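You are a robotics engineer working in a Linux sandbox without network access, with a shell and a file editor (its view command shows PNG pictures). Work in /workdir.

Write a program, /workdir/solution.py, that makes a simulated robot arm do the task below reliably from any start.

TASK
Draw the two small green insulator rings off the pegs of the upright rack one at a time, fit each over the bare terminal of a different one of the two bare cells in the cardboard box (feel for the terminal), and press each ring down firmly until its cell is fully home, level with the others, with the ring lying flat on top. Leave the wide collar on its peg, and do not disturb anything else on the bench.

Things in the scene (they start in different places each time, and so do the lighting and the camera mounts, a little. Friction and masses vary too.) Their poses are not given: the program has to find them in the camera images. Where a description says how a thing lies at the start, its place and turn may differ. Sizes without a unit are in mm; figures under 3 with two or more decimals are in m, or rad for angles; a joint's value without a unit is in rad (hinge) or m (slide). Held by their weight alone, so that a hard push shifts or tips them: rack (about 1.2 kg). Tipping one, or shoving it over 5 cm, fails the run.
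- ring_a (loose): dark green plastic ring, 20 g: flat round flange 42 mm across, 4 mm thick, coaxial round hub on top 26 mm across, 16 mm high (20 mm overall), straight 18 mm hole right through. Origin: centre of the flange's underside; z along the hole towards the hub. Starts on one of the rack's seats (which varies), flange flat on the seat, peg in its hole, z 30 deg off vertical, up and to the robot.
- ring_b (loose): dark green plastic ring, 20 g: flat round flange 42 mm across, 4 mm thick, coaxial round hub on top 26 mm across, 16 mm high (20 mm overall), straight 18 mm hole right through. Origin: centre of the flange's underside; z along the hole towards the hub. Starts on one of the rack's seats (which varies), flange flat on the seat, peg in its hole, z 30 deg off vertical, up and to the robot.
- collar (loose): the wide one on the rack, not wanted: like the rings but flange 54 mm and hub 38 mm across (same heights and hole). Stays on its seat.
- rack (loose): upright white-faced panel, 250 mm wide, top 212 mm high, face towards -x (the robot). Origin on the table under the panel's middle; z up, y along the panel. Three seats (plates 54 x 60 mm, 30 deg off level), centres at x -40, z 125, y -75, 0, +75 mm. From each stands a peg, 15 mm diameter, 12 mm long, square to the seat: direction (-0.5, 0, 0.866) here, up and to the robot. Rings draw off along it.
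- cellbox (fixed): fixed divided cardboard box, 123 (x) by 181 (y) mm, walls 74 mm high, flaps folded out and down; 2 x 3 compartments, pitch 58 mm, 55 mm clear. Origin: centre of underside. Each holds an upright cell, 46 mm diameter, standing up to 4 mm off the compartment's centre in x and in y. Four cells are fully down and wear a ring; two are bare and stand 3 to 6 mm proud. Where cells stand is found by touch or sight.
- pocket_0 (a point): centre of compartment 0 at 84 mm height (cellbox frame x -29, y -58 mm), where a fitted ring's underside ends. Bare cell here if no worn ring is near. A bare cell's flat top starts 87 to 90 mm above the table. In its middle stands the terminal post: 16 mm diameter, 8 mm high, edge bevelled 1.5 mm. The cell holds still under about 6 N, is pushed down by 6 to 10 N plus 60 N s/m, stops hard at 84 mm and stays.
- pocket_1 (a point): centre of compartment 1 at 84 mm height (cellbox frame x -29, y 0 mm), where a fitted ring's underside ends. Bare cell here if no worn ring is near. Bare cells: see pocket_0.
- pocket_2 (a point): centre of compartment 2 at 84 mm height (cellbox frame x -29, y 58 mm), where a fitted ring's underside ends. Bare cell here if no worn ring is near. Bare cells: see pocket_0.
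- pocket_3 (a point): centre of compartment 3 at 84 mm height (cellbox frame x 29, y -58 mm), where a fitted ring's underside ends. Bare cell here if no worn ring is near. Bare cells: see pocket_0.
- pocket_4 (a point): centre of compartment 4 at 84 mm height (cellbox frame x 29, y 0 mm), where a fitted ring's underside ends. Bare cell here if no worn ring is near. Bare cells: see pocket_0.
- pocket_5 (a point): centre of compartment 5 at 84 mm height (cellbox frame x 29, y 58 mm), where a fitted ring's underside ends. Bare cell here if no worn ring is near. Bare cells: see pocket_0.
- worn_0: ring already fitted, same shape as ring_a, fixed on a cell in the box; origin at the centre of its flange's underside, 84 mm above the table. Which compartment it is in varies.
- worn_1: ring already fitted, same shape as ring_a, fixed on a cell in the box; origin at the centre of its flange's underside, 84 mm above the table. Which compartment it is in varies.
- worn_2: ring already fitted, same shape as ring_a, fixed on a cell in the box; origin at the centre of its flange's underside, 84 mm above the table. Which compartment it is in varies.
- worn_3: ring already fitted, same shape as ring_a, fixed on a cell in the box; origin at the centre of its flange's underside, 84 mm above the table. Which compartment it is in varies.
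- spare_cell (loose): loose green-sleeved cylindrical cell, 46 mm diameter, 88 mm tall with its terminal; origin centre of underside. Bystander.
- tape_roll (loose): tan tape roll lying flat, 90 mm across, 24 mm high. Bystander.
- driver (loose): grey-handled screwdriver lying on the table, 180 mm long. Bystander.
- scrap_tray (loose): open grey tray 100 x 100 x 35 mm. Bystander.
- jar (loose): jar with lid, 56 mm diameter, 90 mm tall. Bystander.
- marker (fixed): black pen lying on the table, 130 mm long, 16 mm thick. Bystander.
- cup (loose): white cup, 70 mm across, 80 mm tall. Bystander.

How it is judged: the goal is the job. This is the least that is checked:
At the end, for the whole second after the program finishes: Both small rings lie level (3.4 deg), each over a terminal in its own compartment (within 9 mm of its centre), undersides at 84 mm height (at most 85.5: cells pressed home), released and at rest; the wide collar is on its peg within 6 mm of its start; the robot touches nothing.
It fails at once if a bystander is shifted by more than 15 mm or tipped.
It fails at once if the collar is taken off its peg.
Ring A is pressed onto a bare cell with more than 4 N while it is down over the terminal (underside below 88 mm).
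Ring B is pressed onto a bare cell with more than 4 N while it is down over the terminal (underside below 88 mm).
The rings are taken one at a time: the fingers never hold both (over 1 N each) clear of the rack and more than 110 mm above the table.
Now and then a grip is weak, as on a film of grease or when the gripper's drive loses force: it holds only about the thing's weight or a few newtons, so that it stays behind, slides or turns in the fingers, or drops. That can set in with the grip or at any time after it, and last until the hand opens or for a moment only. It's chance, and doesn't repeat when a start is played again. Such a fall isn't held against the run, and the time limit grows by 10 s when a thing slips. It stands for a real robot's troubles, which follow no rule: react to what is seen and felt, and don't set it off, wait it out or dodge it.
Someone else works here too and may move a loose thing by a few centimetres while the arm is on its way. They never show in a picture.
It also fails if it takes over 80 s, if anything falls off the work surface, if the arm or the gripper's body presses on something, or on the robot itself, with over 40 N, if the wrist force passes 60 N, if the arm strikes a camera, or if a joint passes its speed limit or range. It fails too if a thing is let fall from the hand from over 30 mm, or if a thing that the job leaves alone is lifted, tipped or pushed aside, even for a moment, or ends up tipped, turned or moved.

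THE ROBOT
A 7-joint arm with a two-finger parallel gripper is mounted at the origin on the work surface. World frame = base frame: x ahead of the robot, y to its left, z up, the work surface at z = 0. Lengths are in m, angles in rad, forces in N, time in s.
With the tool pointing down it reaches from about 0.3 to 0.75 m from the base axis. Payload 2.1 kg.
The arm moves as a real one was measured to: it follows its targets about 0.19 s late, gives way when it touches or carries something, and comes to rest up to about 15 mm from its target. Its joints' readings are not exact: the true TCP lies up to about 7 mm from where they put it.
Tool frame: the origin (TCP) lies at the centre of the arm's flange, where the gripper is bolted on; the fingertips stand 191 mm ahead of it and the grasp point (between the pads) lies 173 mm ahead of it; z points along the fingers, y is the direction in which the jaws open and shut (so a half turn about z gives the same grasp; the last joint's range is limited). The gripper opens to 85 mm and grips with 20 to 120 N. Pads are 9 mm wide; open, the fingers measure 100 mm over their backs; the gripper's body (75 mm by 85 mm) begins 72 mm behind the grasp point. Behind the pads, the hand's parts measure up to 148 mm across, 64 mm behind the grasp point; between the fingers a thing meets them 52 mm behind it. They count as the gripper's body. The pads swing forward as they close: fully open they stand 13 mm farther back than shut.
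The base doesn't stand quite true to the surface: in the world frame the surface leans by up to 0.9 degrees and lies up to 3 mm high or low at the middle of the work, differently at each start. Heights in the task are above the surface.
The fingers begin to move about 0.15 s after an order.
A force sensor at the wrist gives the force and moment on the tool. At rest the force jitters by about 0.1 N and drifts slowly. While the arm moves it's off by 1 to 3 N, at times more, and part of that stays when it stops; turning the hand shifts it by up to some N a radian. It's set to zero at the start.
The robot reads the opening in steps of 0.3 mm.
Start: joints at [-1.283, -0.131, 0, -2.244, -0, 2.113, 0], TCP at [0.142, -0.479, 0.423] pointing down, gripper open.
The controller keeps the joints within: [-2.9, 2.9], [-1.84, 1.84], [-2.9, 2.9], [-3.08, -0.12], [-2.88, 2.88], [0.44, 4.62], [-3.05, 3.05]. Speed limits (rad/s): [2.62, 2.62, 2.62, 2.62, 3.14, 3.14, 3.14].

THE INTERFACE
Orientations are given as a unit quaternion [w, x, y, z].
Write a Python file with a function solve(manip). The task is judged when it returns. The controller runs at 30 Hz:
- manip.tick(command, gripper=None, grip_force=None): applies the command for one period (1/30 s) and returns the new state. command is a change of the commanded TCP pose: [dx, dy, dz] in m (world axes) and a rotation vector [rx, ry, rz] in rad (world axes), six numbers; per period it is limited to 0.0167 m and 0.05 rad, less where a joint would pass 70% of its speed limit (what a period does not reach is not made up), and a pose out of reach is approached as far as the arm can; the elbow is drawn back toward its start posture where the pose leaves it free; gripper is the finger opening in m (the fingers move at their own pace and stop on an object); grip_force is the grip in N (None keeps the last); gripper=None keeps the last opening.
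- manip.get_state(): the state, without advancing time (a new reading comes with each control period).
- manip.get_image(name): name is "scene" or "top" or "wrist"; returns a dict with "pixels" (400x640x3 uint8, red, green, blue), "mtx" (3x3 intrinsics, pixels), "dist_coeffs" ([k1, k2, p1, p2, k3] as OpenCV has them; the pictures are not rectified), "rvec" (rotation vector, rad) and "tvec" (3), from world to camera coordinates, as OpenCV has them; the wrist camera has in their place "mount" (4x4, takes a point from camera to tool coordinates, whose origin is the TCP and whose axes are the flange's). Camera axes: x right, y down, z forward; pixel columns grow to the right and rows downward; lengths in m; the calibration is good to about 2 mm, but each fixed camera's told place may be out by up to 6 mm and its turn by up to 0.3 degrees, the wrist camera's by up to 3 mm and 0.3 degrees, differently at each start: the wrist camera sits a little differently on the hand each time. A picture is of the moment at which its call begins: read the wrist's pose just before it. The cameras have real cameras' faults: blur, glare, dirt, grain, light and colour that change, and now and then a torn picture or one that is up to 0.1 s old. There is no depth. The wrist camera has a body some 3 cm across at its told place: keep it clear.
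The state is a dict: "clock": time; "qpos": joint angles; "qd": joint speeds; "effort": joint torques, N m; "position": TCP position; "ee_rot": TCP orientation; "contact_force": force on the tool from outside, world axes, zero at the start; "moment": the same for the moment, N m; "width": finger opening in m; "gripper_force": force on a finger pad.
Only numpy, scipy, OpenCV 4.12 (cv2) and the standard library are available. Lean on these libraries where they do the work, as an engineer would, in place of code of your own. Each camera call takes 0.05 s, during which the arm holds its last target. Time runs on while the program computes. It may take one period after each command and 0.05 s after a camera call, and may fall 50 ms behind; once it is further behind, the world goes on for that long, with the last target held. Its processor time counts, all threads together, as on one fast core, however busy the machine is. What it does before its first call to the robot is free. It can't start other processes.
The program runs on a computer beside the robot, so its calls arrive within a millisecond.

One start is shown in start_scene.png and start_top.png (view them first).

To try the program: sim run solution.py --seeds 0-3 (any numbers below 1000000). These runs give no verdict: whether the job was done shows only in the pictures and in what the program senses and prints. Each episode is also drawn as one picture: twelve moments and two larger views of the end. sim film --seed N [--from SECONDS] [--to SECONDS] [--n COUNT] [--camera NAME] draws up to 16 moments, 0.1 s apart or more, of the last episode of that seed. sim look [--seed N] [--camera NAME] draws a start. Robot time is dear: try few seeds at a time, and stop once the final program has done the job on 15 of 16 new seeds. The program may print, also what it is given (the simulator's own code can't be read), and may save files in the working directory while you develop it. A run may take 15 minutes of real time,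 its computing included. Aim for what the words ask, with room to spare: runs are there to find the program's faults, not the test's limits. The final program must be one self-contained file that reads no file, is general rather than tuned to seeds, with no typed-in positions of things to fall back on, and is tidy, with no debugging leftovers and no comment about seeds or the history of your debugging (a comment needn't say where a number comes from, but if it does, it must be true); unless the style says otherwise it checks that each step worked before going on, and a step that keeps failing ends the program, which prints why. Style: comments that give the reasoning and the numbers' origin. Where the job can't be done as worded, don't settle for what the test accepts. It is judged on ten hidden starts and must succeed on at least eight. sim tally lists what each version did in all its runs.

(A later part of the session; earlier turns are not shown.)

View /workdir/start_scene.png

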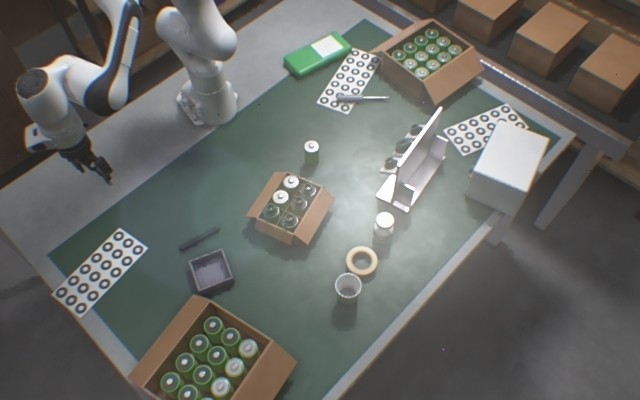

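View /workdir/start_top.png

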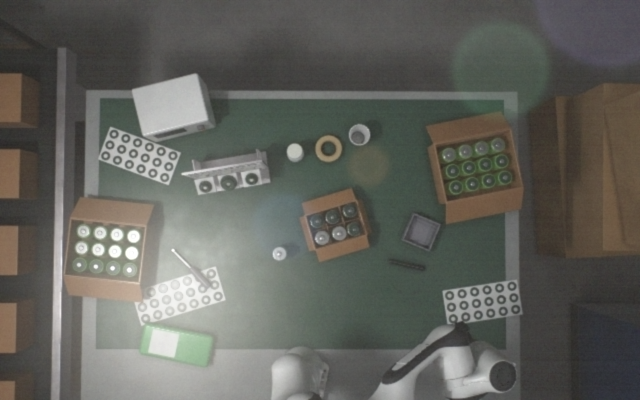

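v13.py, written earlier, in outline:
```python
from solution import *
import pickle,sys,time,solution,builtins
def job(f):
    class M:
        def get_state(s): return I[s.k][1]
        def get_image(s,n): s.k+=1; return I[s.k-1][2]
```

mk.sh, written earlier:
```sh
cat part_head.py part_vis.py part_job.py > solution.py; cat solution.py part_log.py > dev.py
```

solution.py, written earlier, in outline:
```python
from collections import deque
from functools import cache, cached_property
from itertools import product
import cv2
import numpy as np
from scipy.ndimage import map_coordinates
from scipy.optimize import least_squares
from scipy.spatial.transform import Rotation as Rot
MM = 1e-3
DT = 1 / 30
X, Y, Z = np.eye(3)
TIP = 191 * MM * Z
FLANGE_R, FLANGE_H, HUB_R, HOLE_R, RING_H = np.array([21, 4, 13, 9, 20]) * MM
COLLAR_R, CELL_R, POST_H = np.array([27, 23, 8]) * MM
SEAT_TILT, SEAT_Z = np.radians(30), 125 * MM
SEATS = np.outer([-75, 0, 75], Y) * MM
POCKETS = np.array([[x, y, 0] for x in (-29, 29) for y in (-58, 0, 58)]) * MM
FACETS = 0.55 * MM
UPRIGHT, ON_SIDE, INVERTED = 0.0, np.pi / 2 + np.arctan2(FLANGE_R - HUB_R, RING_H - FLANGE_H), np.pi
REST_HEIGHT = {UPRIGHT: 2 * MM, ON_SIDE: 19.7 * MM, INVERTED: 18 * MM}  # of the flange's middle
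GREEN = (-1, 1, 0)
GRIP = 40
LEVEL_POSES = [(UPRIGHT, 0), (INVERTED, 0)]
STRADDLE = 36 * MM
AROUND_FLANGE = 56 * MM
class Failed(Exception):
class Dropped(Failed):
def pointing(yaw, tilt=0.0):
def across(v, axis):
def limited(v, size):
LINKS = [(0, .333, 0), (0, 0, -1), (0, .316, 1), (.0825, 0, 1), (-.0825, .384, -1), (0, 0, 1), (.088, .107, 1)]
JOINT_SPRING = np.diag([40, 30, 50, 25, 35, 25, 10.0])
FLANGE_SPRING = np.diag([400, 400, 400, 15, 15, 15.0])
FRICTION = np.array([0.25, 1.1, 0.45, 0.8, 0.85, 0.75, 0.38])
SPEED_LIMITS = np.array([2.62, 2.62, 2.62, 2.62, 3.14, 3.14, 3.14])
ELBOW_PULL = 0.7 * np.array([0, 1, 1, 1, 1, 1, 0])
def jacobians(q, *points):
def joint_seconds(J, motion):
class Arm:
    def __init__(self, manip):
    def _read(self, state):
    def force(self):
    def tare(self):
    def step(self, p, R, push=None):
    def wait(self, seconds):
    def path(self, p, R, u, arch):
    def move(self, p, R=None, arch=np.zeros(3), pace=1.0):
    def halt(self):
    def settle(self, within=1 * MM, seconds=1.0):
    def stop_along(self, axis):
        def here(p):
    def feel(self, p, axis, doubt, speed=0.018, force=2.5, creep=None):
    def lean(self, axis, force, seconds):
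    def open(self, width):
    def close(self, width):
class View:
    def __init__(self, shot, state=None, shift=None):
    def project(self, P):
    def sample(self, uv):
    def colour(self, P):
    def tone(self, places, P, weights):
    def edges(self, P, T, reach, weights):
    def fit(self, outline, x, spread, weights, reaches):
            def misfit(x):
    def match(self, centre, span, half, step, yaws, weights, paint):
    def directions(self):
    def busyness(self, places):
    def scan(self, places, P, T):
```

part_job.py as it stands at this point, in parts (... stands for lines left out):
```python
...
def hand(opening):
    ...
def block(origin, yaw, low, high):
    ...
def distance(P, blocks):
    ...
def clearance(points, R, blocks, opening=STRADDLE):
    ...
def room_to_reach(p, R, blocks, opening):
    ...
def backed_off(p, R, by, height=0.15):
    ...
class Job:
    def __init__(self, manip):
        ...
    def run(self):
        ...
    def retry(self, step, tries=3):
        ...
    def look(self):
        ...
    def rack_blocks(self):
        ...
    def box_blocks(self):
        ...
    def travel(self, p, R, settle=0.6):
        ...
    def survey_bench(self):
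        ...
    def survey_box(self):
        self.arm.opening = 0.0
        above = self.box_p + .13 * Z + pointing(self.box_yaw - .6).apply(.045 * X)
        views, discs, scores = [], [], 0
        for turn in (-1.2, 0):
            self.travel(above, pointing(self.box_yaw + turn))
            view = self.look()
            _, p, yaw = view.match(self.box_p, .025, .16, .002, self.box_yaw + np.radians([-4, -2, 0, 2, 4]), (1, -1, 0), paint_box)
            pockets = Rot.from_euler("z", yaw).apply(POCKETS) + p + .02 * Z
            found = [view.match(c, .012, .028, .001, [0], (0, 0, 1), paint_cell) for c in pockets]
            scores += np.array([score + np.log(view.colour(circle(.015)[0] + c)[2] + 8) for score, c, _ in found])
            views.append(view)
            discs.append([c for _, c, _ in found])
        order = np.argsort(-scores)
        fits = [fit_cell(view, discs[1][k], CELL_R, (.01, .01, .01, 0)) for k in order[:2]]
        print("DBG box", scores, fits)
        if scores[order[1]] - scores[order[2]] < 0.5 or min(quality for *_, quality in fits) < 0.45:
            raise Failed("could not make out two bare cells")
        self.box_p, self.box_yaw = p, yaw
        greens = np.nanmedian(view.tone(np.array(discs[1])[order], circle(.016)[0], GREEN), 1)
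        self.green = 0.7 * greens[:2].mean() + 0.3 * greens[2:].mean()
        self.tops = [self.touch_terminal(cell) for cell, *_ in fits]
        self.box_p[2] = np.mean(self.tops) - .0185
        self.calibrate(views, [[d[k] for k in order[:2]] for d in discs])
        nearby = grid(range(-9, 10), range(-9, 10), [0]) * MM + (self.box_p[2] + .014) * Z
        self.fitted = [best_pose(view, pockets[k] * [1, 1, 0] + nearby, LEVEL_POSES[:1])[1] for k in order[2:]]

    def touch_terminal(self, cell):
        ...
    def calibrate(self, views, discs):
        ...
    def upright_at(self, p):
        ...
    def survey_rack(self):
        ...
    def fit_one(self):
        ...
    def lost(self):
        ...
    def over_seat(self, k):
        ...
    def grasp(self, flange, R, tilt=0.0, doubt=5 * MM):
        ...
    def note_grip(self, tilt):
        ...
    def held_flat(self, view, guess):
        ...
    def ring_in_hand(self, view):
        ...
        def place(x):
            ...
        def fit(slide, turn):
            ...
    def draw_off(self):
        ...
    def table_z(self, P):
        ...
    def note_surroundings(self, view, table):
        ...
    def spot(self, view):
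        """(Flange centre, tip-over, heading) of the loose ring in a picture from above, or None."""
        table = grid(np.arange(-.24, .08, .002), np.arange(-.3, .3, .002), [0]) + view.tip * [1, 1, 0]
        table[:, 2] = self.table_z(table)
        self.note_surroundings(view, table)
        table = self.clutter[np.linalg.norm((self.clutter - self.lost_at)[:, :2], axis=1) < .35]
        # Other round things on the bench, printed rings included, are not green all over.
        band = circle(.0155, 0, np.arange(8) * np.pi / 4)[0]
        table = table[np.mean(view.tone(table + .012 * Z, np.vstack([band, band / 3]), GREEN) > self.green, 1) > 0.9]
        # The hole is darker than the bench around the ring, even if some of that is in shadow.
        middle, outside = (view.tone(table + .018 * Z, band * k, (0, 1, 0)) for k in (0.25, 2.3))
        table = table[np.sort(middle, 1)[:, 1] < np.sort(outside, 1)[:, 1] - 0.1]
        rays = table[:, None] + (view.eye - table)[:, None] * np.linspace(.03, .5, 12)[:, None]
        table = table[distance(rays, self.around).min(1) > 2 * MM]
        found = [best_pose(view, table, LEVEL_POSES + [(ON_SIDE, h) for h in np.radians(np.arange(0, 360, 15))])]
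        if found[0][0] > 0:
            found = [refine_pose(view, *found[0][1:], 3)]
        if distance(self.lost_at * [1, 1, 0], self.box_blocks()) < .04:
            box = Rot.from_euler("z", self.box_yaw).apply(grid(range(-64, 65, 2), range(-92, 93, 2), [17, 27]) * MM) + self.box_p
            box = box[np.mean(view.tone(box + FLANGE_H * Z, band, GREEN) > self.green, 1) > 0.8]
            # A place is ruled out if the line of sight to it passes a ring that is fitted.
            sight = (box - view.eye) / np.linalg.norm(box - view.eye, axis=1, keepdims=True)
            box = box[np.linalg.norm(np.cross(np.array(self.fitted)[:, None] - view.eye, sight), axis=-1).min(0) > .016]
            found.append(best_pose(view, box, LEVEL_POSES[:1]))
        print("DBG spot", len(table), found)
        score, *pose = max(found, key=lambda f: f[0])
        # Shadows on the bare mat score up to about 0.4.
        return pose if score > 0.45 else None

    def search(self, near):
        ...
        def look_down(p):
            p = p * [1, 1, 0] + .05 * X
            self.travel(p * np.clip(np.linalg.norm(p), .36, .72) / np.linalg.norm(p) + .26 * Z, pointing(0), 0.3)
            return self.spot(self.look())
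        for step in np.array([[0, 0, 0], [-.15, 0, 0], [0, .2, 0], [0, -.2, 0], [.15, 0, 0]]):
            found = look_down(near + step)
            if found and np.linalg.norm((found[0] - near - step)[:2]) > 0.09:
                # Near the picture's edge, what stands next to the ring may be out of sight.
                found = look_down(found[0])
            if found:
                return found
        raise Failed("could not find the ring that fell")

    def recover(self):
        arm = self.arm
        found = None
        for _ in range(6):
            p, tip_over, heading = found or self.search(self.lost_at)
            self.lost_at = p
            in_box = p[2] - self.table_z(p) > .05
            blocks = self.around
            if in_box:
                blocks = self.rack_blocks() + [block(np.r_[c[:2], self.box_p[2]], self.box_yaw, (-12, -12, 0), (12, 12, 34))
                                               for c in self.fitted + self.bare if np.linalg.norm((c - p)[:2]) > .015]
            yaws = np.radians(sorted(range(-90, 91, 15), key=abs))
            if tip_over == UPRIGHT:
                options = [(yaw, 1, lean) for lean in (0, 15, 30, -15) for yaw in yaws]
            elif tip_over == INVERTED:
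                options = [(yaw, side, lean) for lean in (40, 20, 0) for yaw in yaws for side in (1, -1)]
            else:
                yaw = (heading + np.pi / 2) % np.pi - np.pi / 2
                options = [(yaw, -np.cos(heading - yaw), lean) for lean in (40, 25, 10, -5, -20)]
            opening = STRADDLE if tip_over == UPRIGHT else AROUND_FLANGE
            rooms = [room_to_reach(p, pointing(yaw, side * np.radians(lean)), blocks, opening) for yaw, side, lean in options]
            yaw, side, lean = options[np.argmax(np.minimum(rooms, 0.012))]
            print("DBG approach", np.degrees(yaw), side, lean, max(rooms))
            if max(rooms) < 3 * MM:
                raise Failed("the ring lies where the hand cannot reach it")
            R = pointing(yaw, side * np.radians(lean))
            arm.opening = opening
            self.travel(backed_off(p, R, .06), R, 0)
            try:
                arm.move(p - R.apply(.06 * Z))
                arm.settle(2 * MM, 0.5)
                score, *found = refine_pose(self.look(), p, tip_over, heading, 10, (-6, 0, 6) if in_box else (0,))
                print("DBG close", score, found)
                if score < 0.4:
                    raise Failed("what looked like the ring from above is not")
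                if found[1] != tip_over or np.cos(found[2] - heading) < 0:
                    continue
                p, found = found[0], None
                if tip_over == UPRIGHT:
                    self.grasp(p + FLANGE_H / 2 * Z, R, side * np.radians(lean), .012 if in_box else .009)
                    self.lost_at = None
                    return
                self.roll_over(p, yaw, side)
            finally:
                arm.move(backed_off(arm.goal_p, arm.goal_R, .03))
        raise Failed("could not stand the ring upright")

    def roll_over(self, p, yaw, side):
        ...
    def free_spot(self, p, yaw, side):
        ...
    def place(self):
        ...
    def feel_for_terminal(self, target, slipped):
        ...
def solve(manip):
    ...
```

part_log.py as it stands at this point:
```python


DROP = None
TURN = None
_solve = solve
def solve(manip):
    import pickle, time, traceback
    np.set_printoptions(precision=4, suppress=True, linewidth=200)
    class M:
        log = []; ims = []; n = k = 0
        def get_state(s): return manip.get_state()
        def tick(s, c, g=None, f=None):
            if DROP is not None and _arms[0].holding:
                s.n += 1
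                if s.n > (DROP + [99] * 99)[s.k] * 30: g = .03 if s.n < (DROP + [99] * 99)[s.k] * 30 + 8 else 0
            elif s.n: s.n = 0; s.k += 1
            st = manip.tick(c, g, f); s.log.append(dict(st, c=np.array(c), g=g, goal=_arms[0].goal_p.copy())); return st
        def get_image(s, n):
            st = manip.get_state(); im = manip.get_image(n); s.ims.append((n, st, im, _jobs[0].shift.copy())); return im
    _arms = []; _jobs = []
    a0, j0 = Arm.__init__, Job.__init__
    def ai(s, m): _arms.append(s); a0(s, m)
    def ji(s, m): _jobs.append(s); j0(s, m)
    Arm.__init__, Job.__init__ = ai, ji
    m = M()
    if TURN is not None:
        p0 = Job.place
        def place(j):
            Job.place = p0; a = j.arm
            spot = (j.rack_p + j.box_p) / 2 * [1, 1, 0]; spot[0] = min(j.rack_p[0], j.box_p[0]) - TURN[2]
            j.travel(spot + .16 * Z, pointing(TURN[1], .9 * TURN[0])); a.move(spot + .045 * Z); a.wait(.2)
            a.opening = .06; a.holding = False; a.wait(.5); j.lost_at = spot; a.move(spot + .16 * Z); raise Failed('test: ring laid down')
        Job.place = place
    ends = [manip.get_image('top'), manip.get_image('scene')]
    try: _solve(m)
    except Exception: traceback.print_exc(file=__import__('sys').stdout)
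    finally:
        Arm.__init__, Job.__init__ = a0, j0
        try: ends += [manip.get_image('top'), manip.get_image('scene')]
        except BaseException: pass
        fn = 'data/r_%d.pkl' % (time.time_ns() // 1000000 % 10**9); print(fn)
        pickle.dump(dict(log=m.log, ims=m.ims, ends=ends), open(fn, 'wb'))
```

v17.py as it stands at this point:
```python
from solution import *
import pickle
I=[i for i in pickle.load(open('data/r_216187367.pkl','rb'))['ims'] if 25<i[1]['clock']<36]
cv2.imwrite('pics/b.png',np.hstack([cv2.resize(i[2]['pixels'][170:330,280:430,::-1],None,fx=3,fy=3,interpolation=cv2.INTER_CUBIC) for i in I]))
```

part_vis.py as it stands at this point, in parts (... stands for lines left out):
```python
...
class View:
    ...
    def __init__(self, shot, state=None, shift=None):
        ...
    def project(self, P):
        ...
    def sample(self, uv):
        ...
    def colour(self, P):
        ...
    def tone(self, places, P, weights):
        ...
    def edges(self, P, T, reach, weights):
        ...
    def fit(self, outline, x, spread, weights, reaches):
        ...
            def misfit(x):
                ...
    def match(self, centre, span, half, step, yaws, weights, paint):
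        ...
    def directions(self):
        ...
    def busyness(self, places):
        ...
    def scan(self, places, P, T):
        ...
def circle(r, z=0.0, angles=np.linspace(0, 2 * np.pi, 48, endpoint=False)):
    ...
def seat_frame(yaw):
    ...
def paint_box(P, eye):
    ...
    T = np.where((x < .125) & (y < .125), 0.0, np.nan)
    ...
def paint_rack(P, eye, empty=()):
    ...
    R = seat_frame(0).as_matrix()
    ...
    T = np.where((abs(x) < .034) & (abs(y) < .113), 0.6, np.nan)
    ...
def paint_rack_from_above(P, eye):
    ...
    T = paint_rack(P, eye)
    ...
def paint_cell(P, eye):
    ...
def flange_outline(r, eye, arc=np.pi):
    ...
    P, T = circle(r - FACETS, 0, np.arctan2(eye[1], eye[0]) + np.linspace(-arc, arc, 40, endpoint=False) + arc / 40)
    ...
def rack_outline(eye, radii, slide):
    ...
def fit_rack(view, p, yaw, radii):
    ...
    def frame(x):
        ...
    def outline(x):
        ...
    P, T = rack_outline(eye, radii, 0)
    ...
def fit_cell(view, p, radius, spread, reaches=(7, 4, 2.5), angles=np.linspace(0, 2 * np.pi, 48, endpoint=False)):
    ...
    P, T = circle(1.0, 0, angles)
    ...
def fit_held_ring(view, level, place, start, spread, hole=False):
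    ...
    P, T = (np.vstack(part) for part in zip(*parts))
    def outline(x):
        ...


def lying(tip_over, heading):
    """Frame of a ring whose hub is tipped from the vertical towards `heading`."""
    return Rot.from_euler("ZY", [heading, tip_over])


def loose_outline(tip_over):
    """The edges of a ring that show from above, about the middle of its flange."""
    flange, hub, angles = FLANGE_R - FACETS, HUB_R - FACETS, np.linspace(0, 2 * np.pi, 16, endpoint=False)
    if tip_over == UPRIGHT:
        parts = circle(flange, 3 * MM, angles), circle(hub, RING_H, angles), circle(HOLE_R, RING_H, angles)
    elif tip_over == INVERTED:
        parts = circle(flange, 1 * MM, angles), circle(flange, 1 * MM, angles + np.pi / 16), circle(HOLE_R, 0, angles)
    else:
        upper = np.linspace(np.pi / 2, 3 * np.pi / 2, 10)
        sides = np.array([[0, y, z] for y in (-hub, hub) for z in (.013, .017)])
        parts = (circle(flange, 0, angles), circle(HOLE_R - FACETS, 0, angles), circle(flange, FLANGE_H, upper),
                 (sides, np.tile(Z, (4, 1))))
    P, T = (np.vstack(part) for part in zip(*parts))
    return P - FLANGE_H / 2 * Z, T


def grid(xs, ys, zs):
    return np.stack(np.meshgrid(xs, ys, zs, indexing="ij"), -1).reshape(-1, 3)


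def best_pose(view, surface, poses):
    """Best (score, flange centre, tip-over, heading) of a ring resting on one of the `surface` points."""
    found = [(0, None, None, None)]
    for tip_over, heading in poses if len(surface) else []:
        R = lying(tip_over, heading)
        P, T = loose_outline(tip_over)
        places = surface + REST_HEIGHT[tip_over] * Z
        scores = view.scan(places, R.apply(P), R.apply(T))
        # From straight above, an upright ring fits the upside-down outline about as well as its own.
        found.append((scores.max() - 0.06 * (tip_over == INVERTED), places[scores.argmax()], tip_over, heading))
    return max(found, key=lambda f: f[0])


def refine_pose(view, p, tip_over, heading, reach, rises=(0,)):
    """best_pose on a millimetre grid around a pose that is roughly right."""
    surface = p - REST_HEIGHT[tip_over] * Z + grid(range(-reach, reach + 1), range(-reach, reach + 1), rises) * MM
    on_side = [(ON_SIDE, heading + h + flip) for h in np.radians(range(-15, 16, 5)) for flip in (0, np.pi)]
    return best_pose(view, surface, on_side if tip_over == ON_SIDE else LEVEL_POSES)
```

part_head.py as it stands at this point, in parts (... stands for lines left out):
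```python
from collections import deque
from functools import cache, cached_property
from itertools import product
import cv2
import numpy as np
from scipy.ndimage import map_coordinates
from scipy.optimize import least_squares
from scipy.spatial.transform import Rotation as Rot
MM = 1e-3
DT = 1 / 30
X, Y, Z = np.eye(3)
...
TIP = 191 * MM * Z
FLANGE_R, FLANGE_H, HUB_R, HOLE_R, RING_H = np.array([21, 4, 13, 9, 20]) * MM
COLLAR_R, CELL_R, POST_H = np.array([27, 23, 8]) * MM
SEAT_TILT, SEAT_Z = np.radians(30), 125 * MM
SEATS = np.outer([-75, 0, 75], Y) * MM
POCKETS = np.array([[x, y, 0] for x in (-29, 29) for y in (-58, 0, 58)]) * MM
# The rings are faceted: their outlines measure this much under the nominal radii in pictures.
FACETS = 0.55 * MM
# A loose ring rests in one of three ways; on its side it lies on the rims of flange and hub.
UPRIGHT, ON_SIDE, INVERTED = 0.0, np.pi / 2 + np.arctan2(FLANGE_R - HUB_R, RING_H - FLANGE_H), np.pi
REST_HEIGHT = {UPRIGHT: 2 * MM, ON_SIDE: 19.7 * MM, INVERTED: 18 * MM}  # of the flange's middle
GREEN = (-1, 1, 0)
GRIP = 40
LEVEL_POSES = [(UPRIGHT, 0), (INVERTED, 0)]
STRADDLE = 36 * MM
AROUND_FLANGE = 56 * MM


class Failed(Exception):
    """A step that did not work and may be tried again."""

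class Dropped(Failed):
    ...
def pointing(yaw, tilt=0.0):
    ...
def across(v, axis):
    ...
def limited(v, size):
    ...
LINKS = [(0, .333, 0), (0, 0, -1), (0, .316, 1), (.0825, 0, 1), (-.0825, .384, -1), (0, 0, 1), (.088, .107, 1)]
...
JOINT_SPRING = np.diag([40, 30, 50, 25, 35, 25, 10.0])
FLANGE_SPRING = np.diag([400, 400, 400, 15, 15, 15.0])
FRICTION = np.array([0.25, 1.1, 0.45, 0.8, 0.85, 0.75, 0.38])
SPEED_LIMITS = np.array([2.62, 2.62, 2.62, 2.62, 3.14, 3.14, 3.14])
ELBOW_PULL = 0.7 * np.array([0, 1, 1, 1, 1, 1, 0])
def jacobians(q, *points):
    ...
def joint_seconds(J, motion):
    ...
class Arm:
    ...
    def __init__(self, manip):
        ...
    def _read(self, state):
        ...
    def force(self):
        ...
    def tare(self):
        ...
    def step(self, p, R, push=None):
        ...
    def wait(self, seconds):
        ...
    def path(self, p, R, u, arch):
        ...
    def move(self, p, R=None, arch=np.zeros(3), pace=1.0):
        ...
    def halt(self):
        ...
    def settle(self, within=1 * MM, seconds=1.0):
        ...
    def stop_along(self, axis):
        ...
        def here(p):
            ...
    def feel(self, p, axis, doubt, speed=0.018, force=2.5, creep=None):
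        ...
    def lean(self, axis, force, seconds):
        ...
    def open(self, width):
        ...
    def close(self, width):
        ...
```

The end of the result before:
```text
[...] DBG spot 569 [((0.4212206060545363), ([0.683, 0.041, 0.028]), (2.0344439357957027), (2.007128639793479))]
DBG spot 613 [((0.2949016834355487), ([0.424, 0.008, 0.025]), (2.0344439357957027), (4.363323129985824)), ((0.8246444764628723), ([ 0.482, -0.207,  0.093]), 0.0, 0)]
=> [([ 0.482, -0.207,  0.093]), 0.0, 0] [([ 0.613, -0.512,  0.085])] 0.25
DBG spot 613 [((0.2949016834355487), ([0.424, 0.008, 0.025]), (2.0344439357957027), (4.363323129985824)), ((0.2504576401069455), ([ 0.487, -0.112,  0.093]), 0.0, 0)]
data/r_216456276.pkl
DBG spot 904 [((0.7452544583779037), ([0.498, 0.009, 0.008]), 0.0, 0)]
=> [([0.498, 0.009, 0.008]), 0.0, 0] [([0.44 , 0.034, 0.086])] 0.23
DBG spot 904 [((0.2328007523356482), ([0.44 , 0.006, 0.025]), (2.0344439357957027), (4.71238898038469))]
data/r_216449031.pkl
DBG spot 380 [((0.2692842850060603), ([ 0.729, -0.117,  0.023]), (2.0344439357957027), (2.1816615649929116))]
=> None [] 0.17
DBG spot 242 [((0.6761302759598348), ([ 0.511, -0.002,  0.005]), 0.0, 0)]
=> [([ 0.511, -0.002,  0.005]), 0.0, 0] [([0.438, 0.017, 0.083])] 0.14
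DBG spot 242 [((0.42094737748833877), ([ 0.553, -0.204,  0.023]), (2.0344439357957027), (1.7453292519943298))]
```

```bash
cd /workdir && cat > v20.py <<'E'
from v13 import *
band=circle(.0155,0,np.arange(8)*np.pi/4)[0]
for f in sys.argv[1:]:
    j,I=job(f); print(f); solution.print=lambda *a:None; c=0
    for n,st,sh,shift in I[4:]:
        if n!='wrist': continue
        v=View(sh,st,shift)
        if v.tip[2]<.24: continue
        c+=1
        if c>7: break
        j.lost_at=v.tip-.04*X; hits=[]; ot=solution.best_pose
        for k in range(3):
            got=[]
            def bp(v,S,P):
                for q in hits: S=S[np.linalg.norm((S-q)[:,:2],axis=1)>.04]
                r=ot(v,S,P); got.append(r); return r
            solution.best_pose=bp; j.spot(v); solution.best_pose=ot
            if len(got)<2 or got[1][0]<.36: break
            s,p,t,h=got[1]; hits.append(p); b=(p-REST_HEIGHT[t]*Z+.018*Z)[None]
            mid=np.sort(v.tone(b,band*.25,(0,1,0))[0])[1]; ar=np.sort(v.tone(b,band*.85,(0,1,0))[0])
            print('  %.2f'%s,p,'%.1f'%t,ar-mid)
E
python3 v20.py data/r_216671740.pkl data/r_216656210.pkl data/r_216645690.pkl data/r_216645233.pkl data/r_216516659.pkl data/r_216456276.pkl data/r_216449031.pkl data/r_216187367.pkl data/r_2161454*.pkl data/r_21606*.pkl 2>&1 | sed 's/np.float..//g; s/array//g' | cut -c1-200
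```

```text
data/r_216671740.pkl
  0.49 [0.455 0.234 0.026] 2.0 [0.331 0.333 0.346 0.394 0.395 0.433 0.582 0.641]
  0.56 [0.452 0.241 0.026] 2.0 [-0.126 -0.09   0.06   0.36   0.438  0.467  0.506  0.592]
  0.45 [0.643 0.449 0.026] 2.0 [0.005 0.075 0.078 0.112 0.119 0.258 0.955 1.03 ]
  0.53 [0.452 0.238 0.026] 2.0 [0.421 0.448 0.45  0.48  0.51  0.538 0.554 0.669]
data/r_216656210.pkl
  0.73 [0.294 0.013 0.007] 0.0 [0.834 0.847 1.082 1.09  1.099 1.138 1.179 1.211]
  0.39 [ 0.415 -0.209  0.024] 2.0 [-0.758 -0.661 -0.388 -0.088  0.459  0.485  0.515  0.521]
  0.43 [ 0.424 -0.068  0.025] 2.0 [-0.155 -0.136  0.02   0.049  0.301  0.313  0.355  0.357]
  0.75 [0.297 0.012 0.007] 0.0 [1.009 1.039 1.262 1.445 1.45  1.463 1.483 1.56 ]
data/r_216645690.pkl
  0.56 [0.424 0.143 0.003] 0.0 [0.578 0.758 0.951 0.951 1.096 1.133 1.151 1.368]
  0.44 [0.383 0.448 0.02 ] 2.0 [0.042 0.101 0.111 0.165 0.207 0.219 0.233 0.663]
data/r_216645233.pkl
  0.73 [0.492 0.106 0.01 ] 0.0 [0.235 0.305 0.418 0.543 0.663 0.707 0.758 0.992]
  0.49 [0.679 0.039 0.027] 2.0 [-0.119 -0.009  0.023  0.029  0.412  0.449  0.488  0.521]
  0.75 [0.496 0.103 0.01 ] 0.0 [0.594 0.632 0.763 0.848 0.866 0.886 0.896 0.943]
data/r_216516659.pkl
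  0.68 [0.587 0.204 0.011] 0.0 [0.445 0.48  0.484 0.494 0.544 0.56  0.591 0.617]
  0.42 [0.683 0.041 0.028] 2.0 [-0.04   0.029  0.041  0.047  0.394  0.456  0.459  0.483]
data/r_216456276.pkl
  0.75 [0.498 0.009 0.008] 0.0 [0.833 0.931 1.046 1.097 1.124 1.149 1.166 1.204]
data/r_216449031.pkl
  0.68 [ 0.511 -0.002  0.005] 0.0 [0.171 0.185 0.206 0.209 0.255 0.281 0.315 0.316]
  0.42 [ 0.553 -0.204  0.023] 2.0 [-0.101  0.02   0.071  0.242  0.267  0.305  0.318  0.327]
data/r_216187367.pkl
  0.66 [0.613 0.125 0.01 ] 0.0 [0.622 0.626 0.784 0.819 0.825 0.875 0.934 1.038]
data/r_216145458.pkl
  0.58 [0.583 0.205 0.011] 0.0 [0.283 0.289 0.369 0.369 0.398 0.406 0.428 0.475]
  0.39 [0.677 0.04  0.027] 2.0 [-0.183 -0.154 -0.087  0.033  0.376  0.38   0.408  0.423]
  0.36 [ 0.502 -0.042  0.025] 2.0 [-0.356  0.033  0.174  0.181  0.202  0.273  0.275  0.448]
  0.61 [0.579 0.208 0.011] 0.0 [0.226 0.244 0.326 0.388 0.413 0.421 0.447 0.522]
data/r_216066877.pkl
data/r_216067139.pkl
```

```bash
cd /workdir && python3 - <<'E'
s=open('part_job.py').read()
a=s.index("        # The hole is darker than"); b=s.index("        rays = table")
s=s[:a]+'''        # The hole is darker than most of the ring and most of the bench around it; a mere shadow is not.
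        hole, body, bench = (np.sort(view.tone(table + .018 * Z, band * k, (0, 1, 0)), 1) for k in (0.25, 0.85, 2.3))
        table = table[(hole[:, 1] < body[:, 3] - 0.15) & (hole[:, 1] < bench[:, 1] - 0.1)]
'''+s[b:]
s=s.replace('''                found = look_down(found[0])
''','''                found = look_down(found[0])
''')
open('part_job.py','w').write(s)
E
sh mk.sh; sed 's/^DROP = None/DROP = [0.62]/' dev.py > devd.py; sim run devd.py --seeds 31 | grep -vE "DBG (bench|box|collar|rack|hover|tops|cal|cellB|loose)|drawn" | sed 's/np.float..//g; s/array//g'
```

```text
seed 31: ran (55.93 s, 0.54 s of it while the program computed)
  peaks (forces smoothed over 0.04 s; joint_speed as a share of its limit): {'wrist_N': 17.8, 'joint_speed': 0.39}
  printed:
    DBG seat 0.45901218 0.5277774195116333 [-2. -0.  2.]
    DBG touch True [0.3484 0.2464 0.1896]
    DBG gripped [-0.7857  0.458 ] 0.8148148148148148
    18.5 s: the ring slipped out of the fingers
    DBG seat 1.2727432 0.21615697392591307 [-5. -2.  2.]
    19.2 s: the ring is no longer on its seat
    DBG spot 391 [((0.27396617587939154), ([0.4366, 0.129 , 0.0262]), (2.0344439357957027), (6.19591884457987))]
    DBG spot 245 [((0.4915256383799371), ([0.4151, 0.1242, 0.0085]), 0.0, 0)]
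    DBG approach 29.999999999999996 1 0 0.06280384757729346
    DBG close 0.5662300700810394 [([0.4151, 0.1232, 0.0085]), 0.0, 0]
    DBG touch True [-0.1172  0.4498  5.0702]
    DBG gripped [1.8117 0.6667] 0.37037037037037035
    DBG flat [2.1683 0.4045] 0.6481481481481481 0.07209177849413113
    DBG down [ 0.3455 -0.0686  0.5582] [-0.334  -0.0937  3.0081]
    DBG pressed -6.682913794024553 [-0.4579  0.2081 17.0115] True
    DBG seat 0.4546554 0.50473263920741 [-1. -1.  2.]
    DBG touch True [-0.0364 -0.1529 -0.4344]
    DBG gripped [-2.0555  0.46  ] 0.7592592592592593
    DBG flat [-1.8181  0.4424] 0.8148148148148148 0.0030893629240436836
    DBG down [ 0.15   -0.0422  0.6426] [-0.8329  0.0123  2.8767]
    DBG pressed -5.47027215027554 [-0.649   0.1959 16.8801] True
    data/r_217229355.pkl
1 run
```

```bash
cd /workdir && python3 - <<'E'
import pickle,cv2,numpy as np
from solution import *
d=pickle.load(open('data/r_217229355.pkl','rb'))['ends'][0]; v=View(d); im=cv2.resize(d['pixels'][...,::-1],None,fx=2,fy=2)
for x in np.arange(.2,.8,.1):
  for y in np.arange(-.5,.6,.1):
    u=(v.project(np.array([x,y,0]))*2).astype(int); cv2.circle(im,tuple(u),2,(0,0,255),-1); cv2.putText(im,'%.1f,%.1f'%(x,y),tuple(u),0,.35,(0,255,255))
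cv2.imwrite('pics/b.png',im)
E
```

View /workdir/pics/b.png

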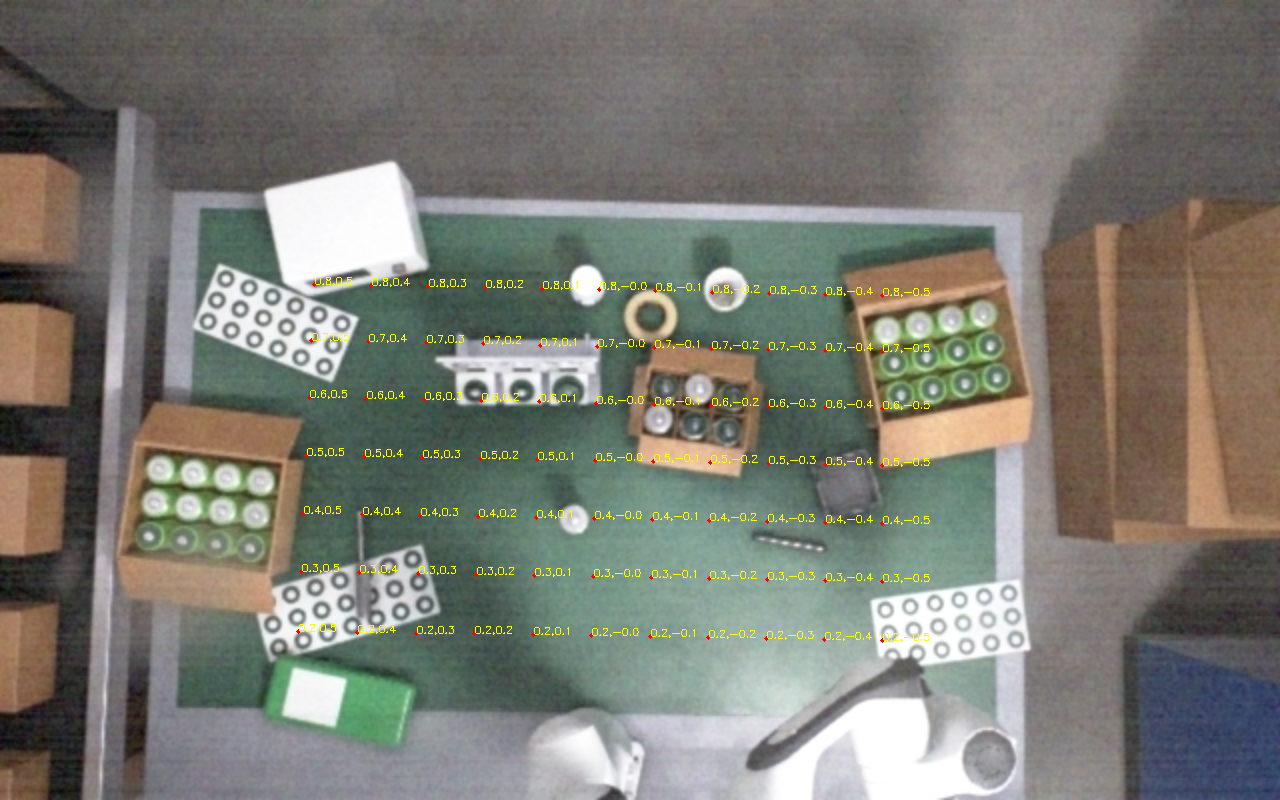

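```bash
cd /workdir && python3 - <<'E'
s=open('part_log.py').read()
a=s.index("            spot = (j.rack_p"); b=s.index("        Job.place = place")
s=s[:a]+'''            spot = np.array([TURN[0], TURN[1], 0]); R = pointing(TURN[2], TURN[3])
            j.travel(spot + .2 * Z, pointing(TURN[2] / 2)); a.move(spot + .16 * Z, R); a.move(spot + .05 * Z); a.wait(.2)
            a.opening = .06; a.holding = False; a.wait(.5); j.lost_at = spot; a.move(spot + .2 * Z); a.move(spot + .2 * Z, pointing(TURN[2] / 2)); raise Failed('test: ring laid down')
'''+s[b:]
open('part_log.py','w').write(s)
E
sh mk.sh; sed 's/^TURN = None/TURN = (.49,.14,1.5,-1.33)/' dev.py > devd.py; sim run devd.py --seeds 31 | grep -vE "DBG (bench|box|collar|rack|hover|tops|cal|cellB|loose)" | sed 's/np.float..//g; s/array//g'; sim tally | tail -2
```

```text
seed 31: stopped at 80.00 s: out of time (80.0 s, 2.7 s of it while the program computed)
  peaks (forces smoothed over 0.04 s; joint_speed as a share of its limit): {'wrist_N': 4.24, 'joint_speed': 0.63}
  printed:
    DBG seat 0.46102485 0.5349772210430968 [-1. -1.  2.]
    DBG touch True [-0.2477 -0.4062  0.1973]
    DBG gripped [-1.852   0.4773] 0.7777777777777778
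    28.5 s: test: ring laid down
    DBG spot 709 [((0.42099625440883987), ([0.4604, 0.1988, 0.0261]), (2.0344439357957027), (5.672320068981571))]
    DBG spot 242 [((0.23765864341285414), ([0.3463, 0.3842, 0.026 ]), (2.0344439357957027), (4.276056667386107))]
    DBG spot 620 [((0.5076722068815345), ([0.4571, 0.2032, 0.0261]), (2.0344439357957027), (5.8468529941810035))]
    DBG spot 589 [((0.4745641754611447), ([0.4566, 0.2008, 0.0261]), (2.0344439357957027), (8.726646259971648))]
    DBG approach -39.99999999999996 1.0 40 0.10691393099689878
    DBG close 0.5491008437426216 [([0.4526, 0.2038, 0.0261]), (2.0344439357957027), (11.693705988362009)]
    DBG approach -49.99999999999994 -1.0 25 0.08194555647604625
    DBG close 0.33333108252791854 [([0.4576, 0.1968, 0.0261]), (2.0344439357957027), (11.955505376161158)]
    42.8 s: what looked like the ring from above is not
    DBG spot 518 [((0.4081754423565954), ([0.4556, 0.2008, 0.0261]), (2.0344439357957027), (2.530727415391778))]
    DBG spot 157 [((0.5241556414768022), ([0.3345, 0.3925, 0.026 ]), (2.0344439357957027), (4.799655442984406))]
    DBG spot 198 [((0.5798707429196286), ([0.452 , 0.201 , 0.0244]), 3.141592653589793, 0)]
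    DBG approach 0.0 1 40 0.10674277139752739
    DBG close 0.19840141190224905 [([0.454 , 0.192 , 0.0084]), 0.0, 0]
    52.9 s: what looked like the ring from above is not
    DBG spot 556 [((0.46397893097031623), ([0.4559, 0.2004, 0.0261]), (2.0344439357957027), (2.530727415391778))]
    DBG approach -34.99999999999996 1.0 40 0.100116565280039
    DBG close 0.5802090960355158 [([0.4519, 0.2044, 0.0261]), (2.0344439357957027), (5.759586531581288)]
    DBG approach -29.999999999999964 -1.0 10 0.08502602725102117
    DBG close 0.3912120825452264 [([0.4579, 0.1974, 0.0261]), (2.0344439357957027), (5.759586531581288)]
    64.3 s: what looked like the ring from above is not
    DBG spot 566 [((0.4497791130705989), ([0.4558, 0.2002, 0.0261]), (2.0344439357957027), (2.530727415391778))]
    DBG spot 152 [((0.39037169324978344), ([0.3422, 0.3849, 0.026 ]), (2.0344439357957027), (4.625122517784973))]
    DBG spot 398 [((0.5782792149785237), ([0.4533, 0.2029, 0.0261]), (2.0344439357957027), (5.497787143782138))]
    DBG spot 545 [((0.42181756403811455), ([0.4596, 0.2008, 0.0261]), (2.0344439357957027), (5.759586531581287))]
    DBG spot 405 [((0.5423957030011229), ([0.4853, 0.2125, 0.0262]), (2.0344439357957027), (4.799655442984406))]
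    DBG spot 735 [((0.5106653255923124), ([0.4595, 0.2007, 0.0261]), (2.0344439357957027), (5.759586531581287))]
    DBG approach -30.000000000000018 -1.0 10 0.08142110508020531
    DBG close 0.38468132641402125 [([0.4575, 0.1977, 0.0261]), (2.0344439357957027), (5.8468529941810035)]
    76.9 s: what looked like the ring from above is not
    DBG spot 600 [((0.47282281958744365), ([0.4596, 0.2002, 0.0261]), (2.0344439357957027), (5.759586531581287))]
    DBG approach -30.000000000000018 -1.0 10 0.08092370640996771
    data/r_217386481.pkl
    Exception ignored in: <_io.TextIOWrapper mode='rw' encoding='UTF-8'>
    Traceback (most recent call last):
    BrokenPipeError: [Errno 32] Broken pipe
seed 31 drawn, picture: /workdir/pics/film_54_31.png
1 run
version 19, devd.py: 1 runs, on seeds 31; peak wrist force 4 N, highest fall 20 mm, largest shift of a thing to be left alone 0 mm
The program as it stands hasn't run.
```

```bash
cd /workdir && cat > v21.py <<'E'
from solution import *
import pickle,sys
I=pickle.load(open(sys.argv[1],'rb'))['ims']; out=[]; P0=np.array(eval(sys.argv[2])); t0=float(sys.argv[3])
for n,st,sh,shift in I:
    if st['clock']<t0: continue
    v=View(sh,st,shift); c=v.project(P0).astype(int); r=int(np.linalg.norm(v.project(P0+.045*v.R[:,0])-c))
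    if not(0<c[0]<640 and 0<c[1]<400): continue
    a=cv2.getRectSubPix(sh['pixels'],(2*r,2*r),(float(c[0]),float(c[1])))[...,::-1]; a=cv2.resize(np.clip(a*1.6,0,255).astype(np.uint8),(320,320),interpolation=cv2.INTER_CUBIC)
    cv2.putText(a,'%.1f'%st['clock'],(5,20),0,.6,(0,255,255)); out.append(a)
out=out[:18]; out+=[out[0]*0]*(-len(out)%6); cv2.imwrite('pics/b.png',np.vstack([np.hstack(out[i:i+6]) for i in range(0,len(out),6)]))
E
python3 v21.py data/r_217386481.pkl "[.456,.201,.026]" 28
```

View /workdir/pics/b.png

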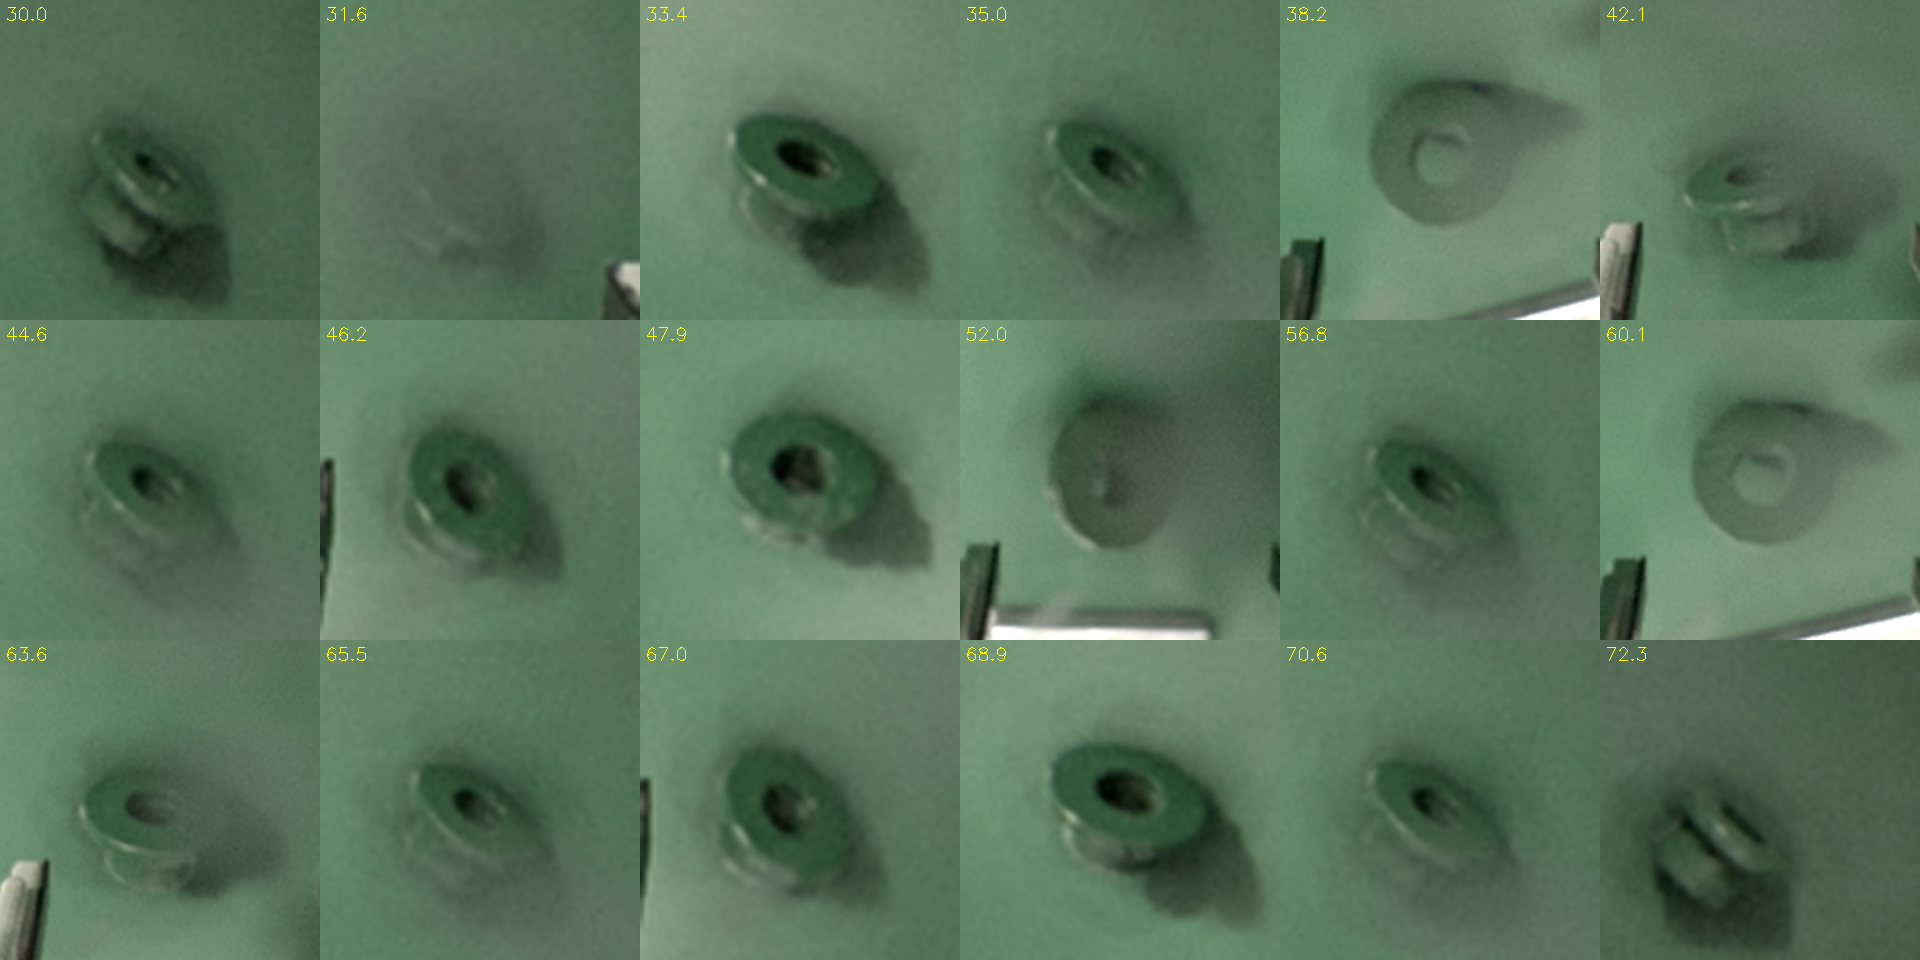

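```bash
cd /workdir && python3 - <<'E'
s=open('part_vis.py').read()
a=s.index("def best_pose(")
s=s[:a]+'''def match_poses(view, surface, poses):
    """For each (tip-over, heading), the best score and flange centre of a ring that rests
    so on one of the `surface` points."""
    found = []
    for tip_over, heading in poses:
        R = lying(tip_over, heading)
        P, T = loose_outline(tip_over)
        places = surface + REST_HEIGHT[tip_over] * Z
        scores = view.scan(places, R.apply(P), R.apply(T))
        # From straight above, an upright ring fits the upside-down outline about as well as its own.
        found.append((scores.max() - 0.06 * (tip_over == INVERTED), places[scores.argmax()]))
    return [np.array(column) for column in zip(*found)]


def best_pose(view, surface, poses):
    """(Score, flange centre, tip-over, heading) of the best of match_poses."""
    if not len(surface):
        return 0, None, None, None
    scores, places = match_poses(view, surface, poses)
    return scores.max(), places[scores.argmax()], *poses[scores.argmax()]


def agreed_pose(views, p, tip_over, on_bench):
    """best_pose near p by the evidence of all views, as glare can wash out any one of them.
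    The score is the mean of the two best views; the place is taken from the last."""
    poses, rises = (resting_poses(7.5), [0]) if on_bench else ([(UPRIGHT, 0)], [-6, 0, 6])
    surface = p - REST_HEIGHT[tip_over] * Z + grid(range(-10, 11, 2), range(-10, 11, 2), rises) * MM
    scores, places = zip(*(match_poses(view, surface, poses) for view in views))
    k = np.argmax(np.sum(np.maximum(scores, 0) ** 2, 0))
    surface = places[-1][k] - REST_HEIGHT[poses[k][0]] * Z + grid([-1, 0, 1], [-1, 0, 1], [0]) * MM
    return np.sort(scores, 0)[-2:, k].mean(), *best_pose(views[-1], surface, [poses[k]])[1:]
'''
s=s.replace('''def loose_outline(tip_over):''','''def resting_poses(step):
    """Every (tip-over, heading) in which a ring can lie, with headings `step` degrees apart."""
    return [(UPRIGHT, 0), (INVERTED, 0)] + [(ON_SIDE, h) for h in np.radians(np.arange(0, 360, step))]


@cache
def loose_outline(tip_over):''')
open('part_vis.py','w').write(s)
h=open('part_head.py').read()
h=h.replace("LEVEL_POSES = [(UPRIGHT, 0), (INVERTED, 0)]\n","")
open('part_head.py','w').write(h)
s=open('part_job.py').read()
s=s.replace("LEVEL_POSES[:1]","[(UPRIGHT, 0)]")
a=s.index("        found = [best_pose(view, table, LEVEL"); b=s.index("        if distance(self.lost_at * [1, 1, 0]")
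s=s[:a]+"        found = [best_pose(view, table, resting_poses(15))]\n"+s[b:]
a=s.index('        score, *pose = max(found'); b=s.index("    def recover(self)")
s=s[:a]+'''        return max(found, key=lambda f: f[0])

    def on_bench(self, p):
        return p[2] - self.table_z(p) < .05

    def search(self, near):
        """Look down on the place where the ring was lost, then on the bench around it.
        Gives the ring's pose and the pictures taken."""
        def look_down(p):
            p = p * [1, 1, 0] + .05 * X
            self.travel(p * np.clip(np.linalg.norm(p), .36, .72) / np.linalg.norm(p) + .26 * Z, pointing(0), 0.3)
            views.append(self.look())
            return self.spot(views[-1])
        views = []
        for place in near + np.array([[0, 0, 0], [-.15, 0, 0], [0, .2, 0], [0, -.2, 0], [.15, 0, 0]]):
            score, p, tip_over, heading = look_down(place)
            if score < 0.38:
                continue
            # A faint find needs a second angle, and one near the picture's edge a view of its surroundings.
            if score < 0.6 or np.linalg.norm((p - place)[:2]) > 0.09:
                look_down(p + np.copysign(.07, (p - place)[1]) * Y)
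                score, p, tip_over, heading = agreed_pose(views, p, tip_over, self.on_bench(p))
                print("DBG agreed", score, p, tip_over, heading)
            if score > 0.43:
                return (p, tip_over, heading), views
        raise Failed("could not find the ring that fell")

'''+s[b:]
s=s.replace('''            p, tip_over, heading = found or self.search(self.lost_at)
''','''            if not found:
                found, views = self.search(self.lost_at)
            p, tip_over, heading = found
''')
s=s.replace("in_box = p[2] - self.table_z(p) > .05","in_box = not self.on_bench(p)")
s=s.replace('''                score, *found = refine_pose(self.look(), p, tip_over, heading, 10, (-6, 0, 6) if in_box else (0,))
''','''                views.append(self.look())
                score, *found = agreed_pose(views, p, tip_over, not in_box)
''')
s=s.replace("np.cos(found[2] - heading) < 0:","np.cos(found[2] - heading) < 0.9:")
open('part_job.py','w').write(s)
E
sh mk.sh; cat > v22.py <<'E'
from solution import *
import pickle,time
np.set_printoptions(precision=3,suppress=True,linewidth=200)
I=pickle.load(open('data/r_217386481.pkl','rb'))['ims']
V=[View(sh,st,shift) for n,st,sh,shift in I if st['clock']>28]
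for a,b in [(0,2),(0,3),(0,4),(0,5),(0,6),(6,8),(6,9),(6,10),(10,12),(10,13),(3,5),(5,7)]:
    t=time.process_time(); print(a,b,agreed_pose(V[a:b],np.array([.458,.2,.026]),ON_SIDE,True),round(time.process_time()-t,2))
print('false',agreed_pose(V[6:9],np.array([0.3345, 0.3925, 0.026]),ON_SIDE,True),agreed_pose(V,np.array([0.3345, 0.3925, 0.026]),ON_SIDE,True),agreed_pose(V[13:18],np.array([0.4853, 0.2125, 0.0262]),ON_SIDE,True))
E
python3 v22.py | sed 's/np.float..//g; s/array//g'
```

```text
0 2 ((0.2910738425130635), ([0.461, 0.196, 0.026]), (2.0344439357957027), (5.6286868376817125)) 0.13
0 3 ((0.4545083100346216), ([0.457, 0.203, 0.026]), (2.0344439357957027), (5.6286868376817125)) 0.13
0 4 ((0.46653039658938245), ([0.459, 0.199, 0.026]), (2.0344439357957027), (5.6286868376817125)) 0.16
0 5 ((0.503389077695337), ([0.453, 0.204, 0.026]), (2.0344439357957027), (5.6286868376817125)) 0.22
0 6 ((0.503389077695337), ([0.458, 0.197, 0.026]), (2.0344439357957027), (5.6286868376817125)) 0.22
6 8 ((0.42081761549375685), ([0.458, 0.197, 0.026]), (2.0344439357957027), (5.8904862254808625)) 0.1
6 9 ((0.4928853907035501), ([0.453, 0.202, 0.026]), (2.0344439357957027), (5.759586531581287)) 0.13
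6 10 ((0.4928853907035501), ([0.452, 0.199, 0.026]), (2.0344439357957027), (5.759586531581287)) 0.17
10 12 ((0.4901424057988205), ([0.453, 0.204, 0.026]), (2.0344439357957027), (5.6286868376817125)) 0.12
10 13 ((0.48067072298670926), ([0.458, 0.197, 0.026]), (2.0344439357957027), (5.759586531581287)) 0.14
3 5 ((0.47671974265456746), ([0.453, 0.204, 0.026]), (2.0344439357957027), (5.497787143782138)) 0.08
5 7 ((0.3492443286955256), ([0.459, 0.199, 0.026]), (2.0344439357957027), (5.6286868376817125)) 0.07
false ((0.3715909932604593), ([0.338, 0.387, 0.026]), (2.0344439357957027), (4.843288674284264)) ((0.5449701116448293), ([0.346, 0.397, 0.026]), (2.0344439357957027), (4.843288674284264)) ((0.32049126404478356), ([0.486, 0.212, 0.026]), (2.0344439357957027), (4.71238898038469))
```

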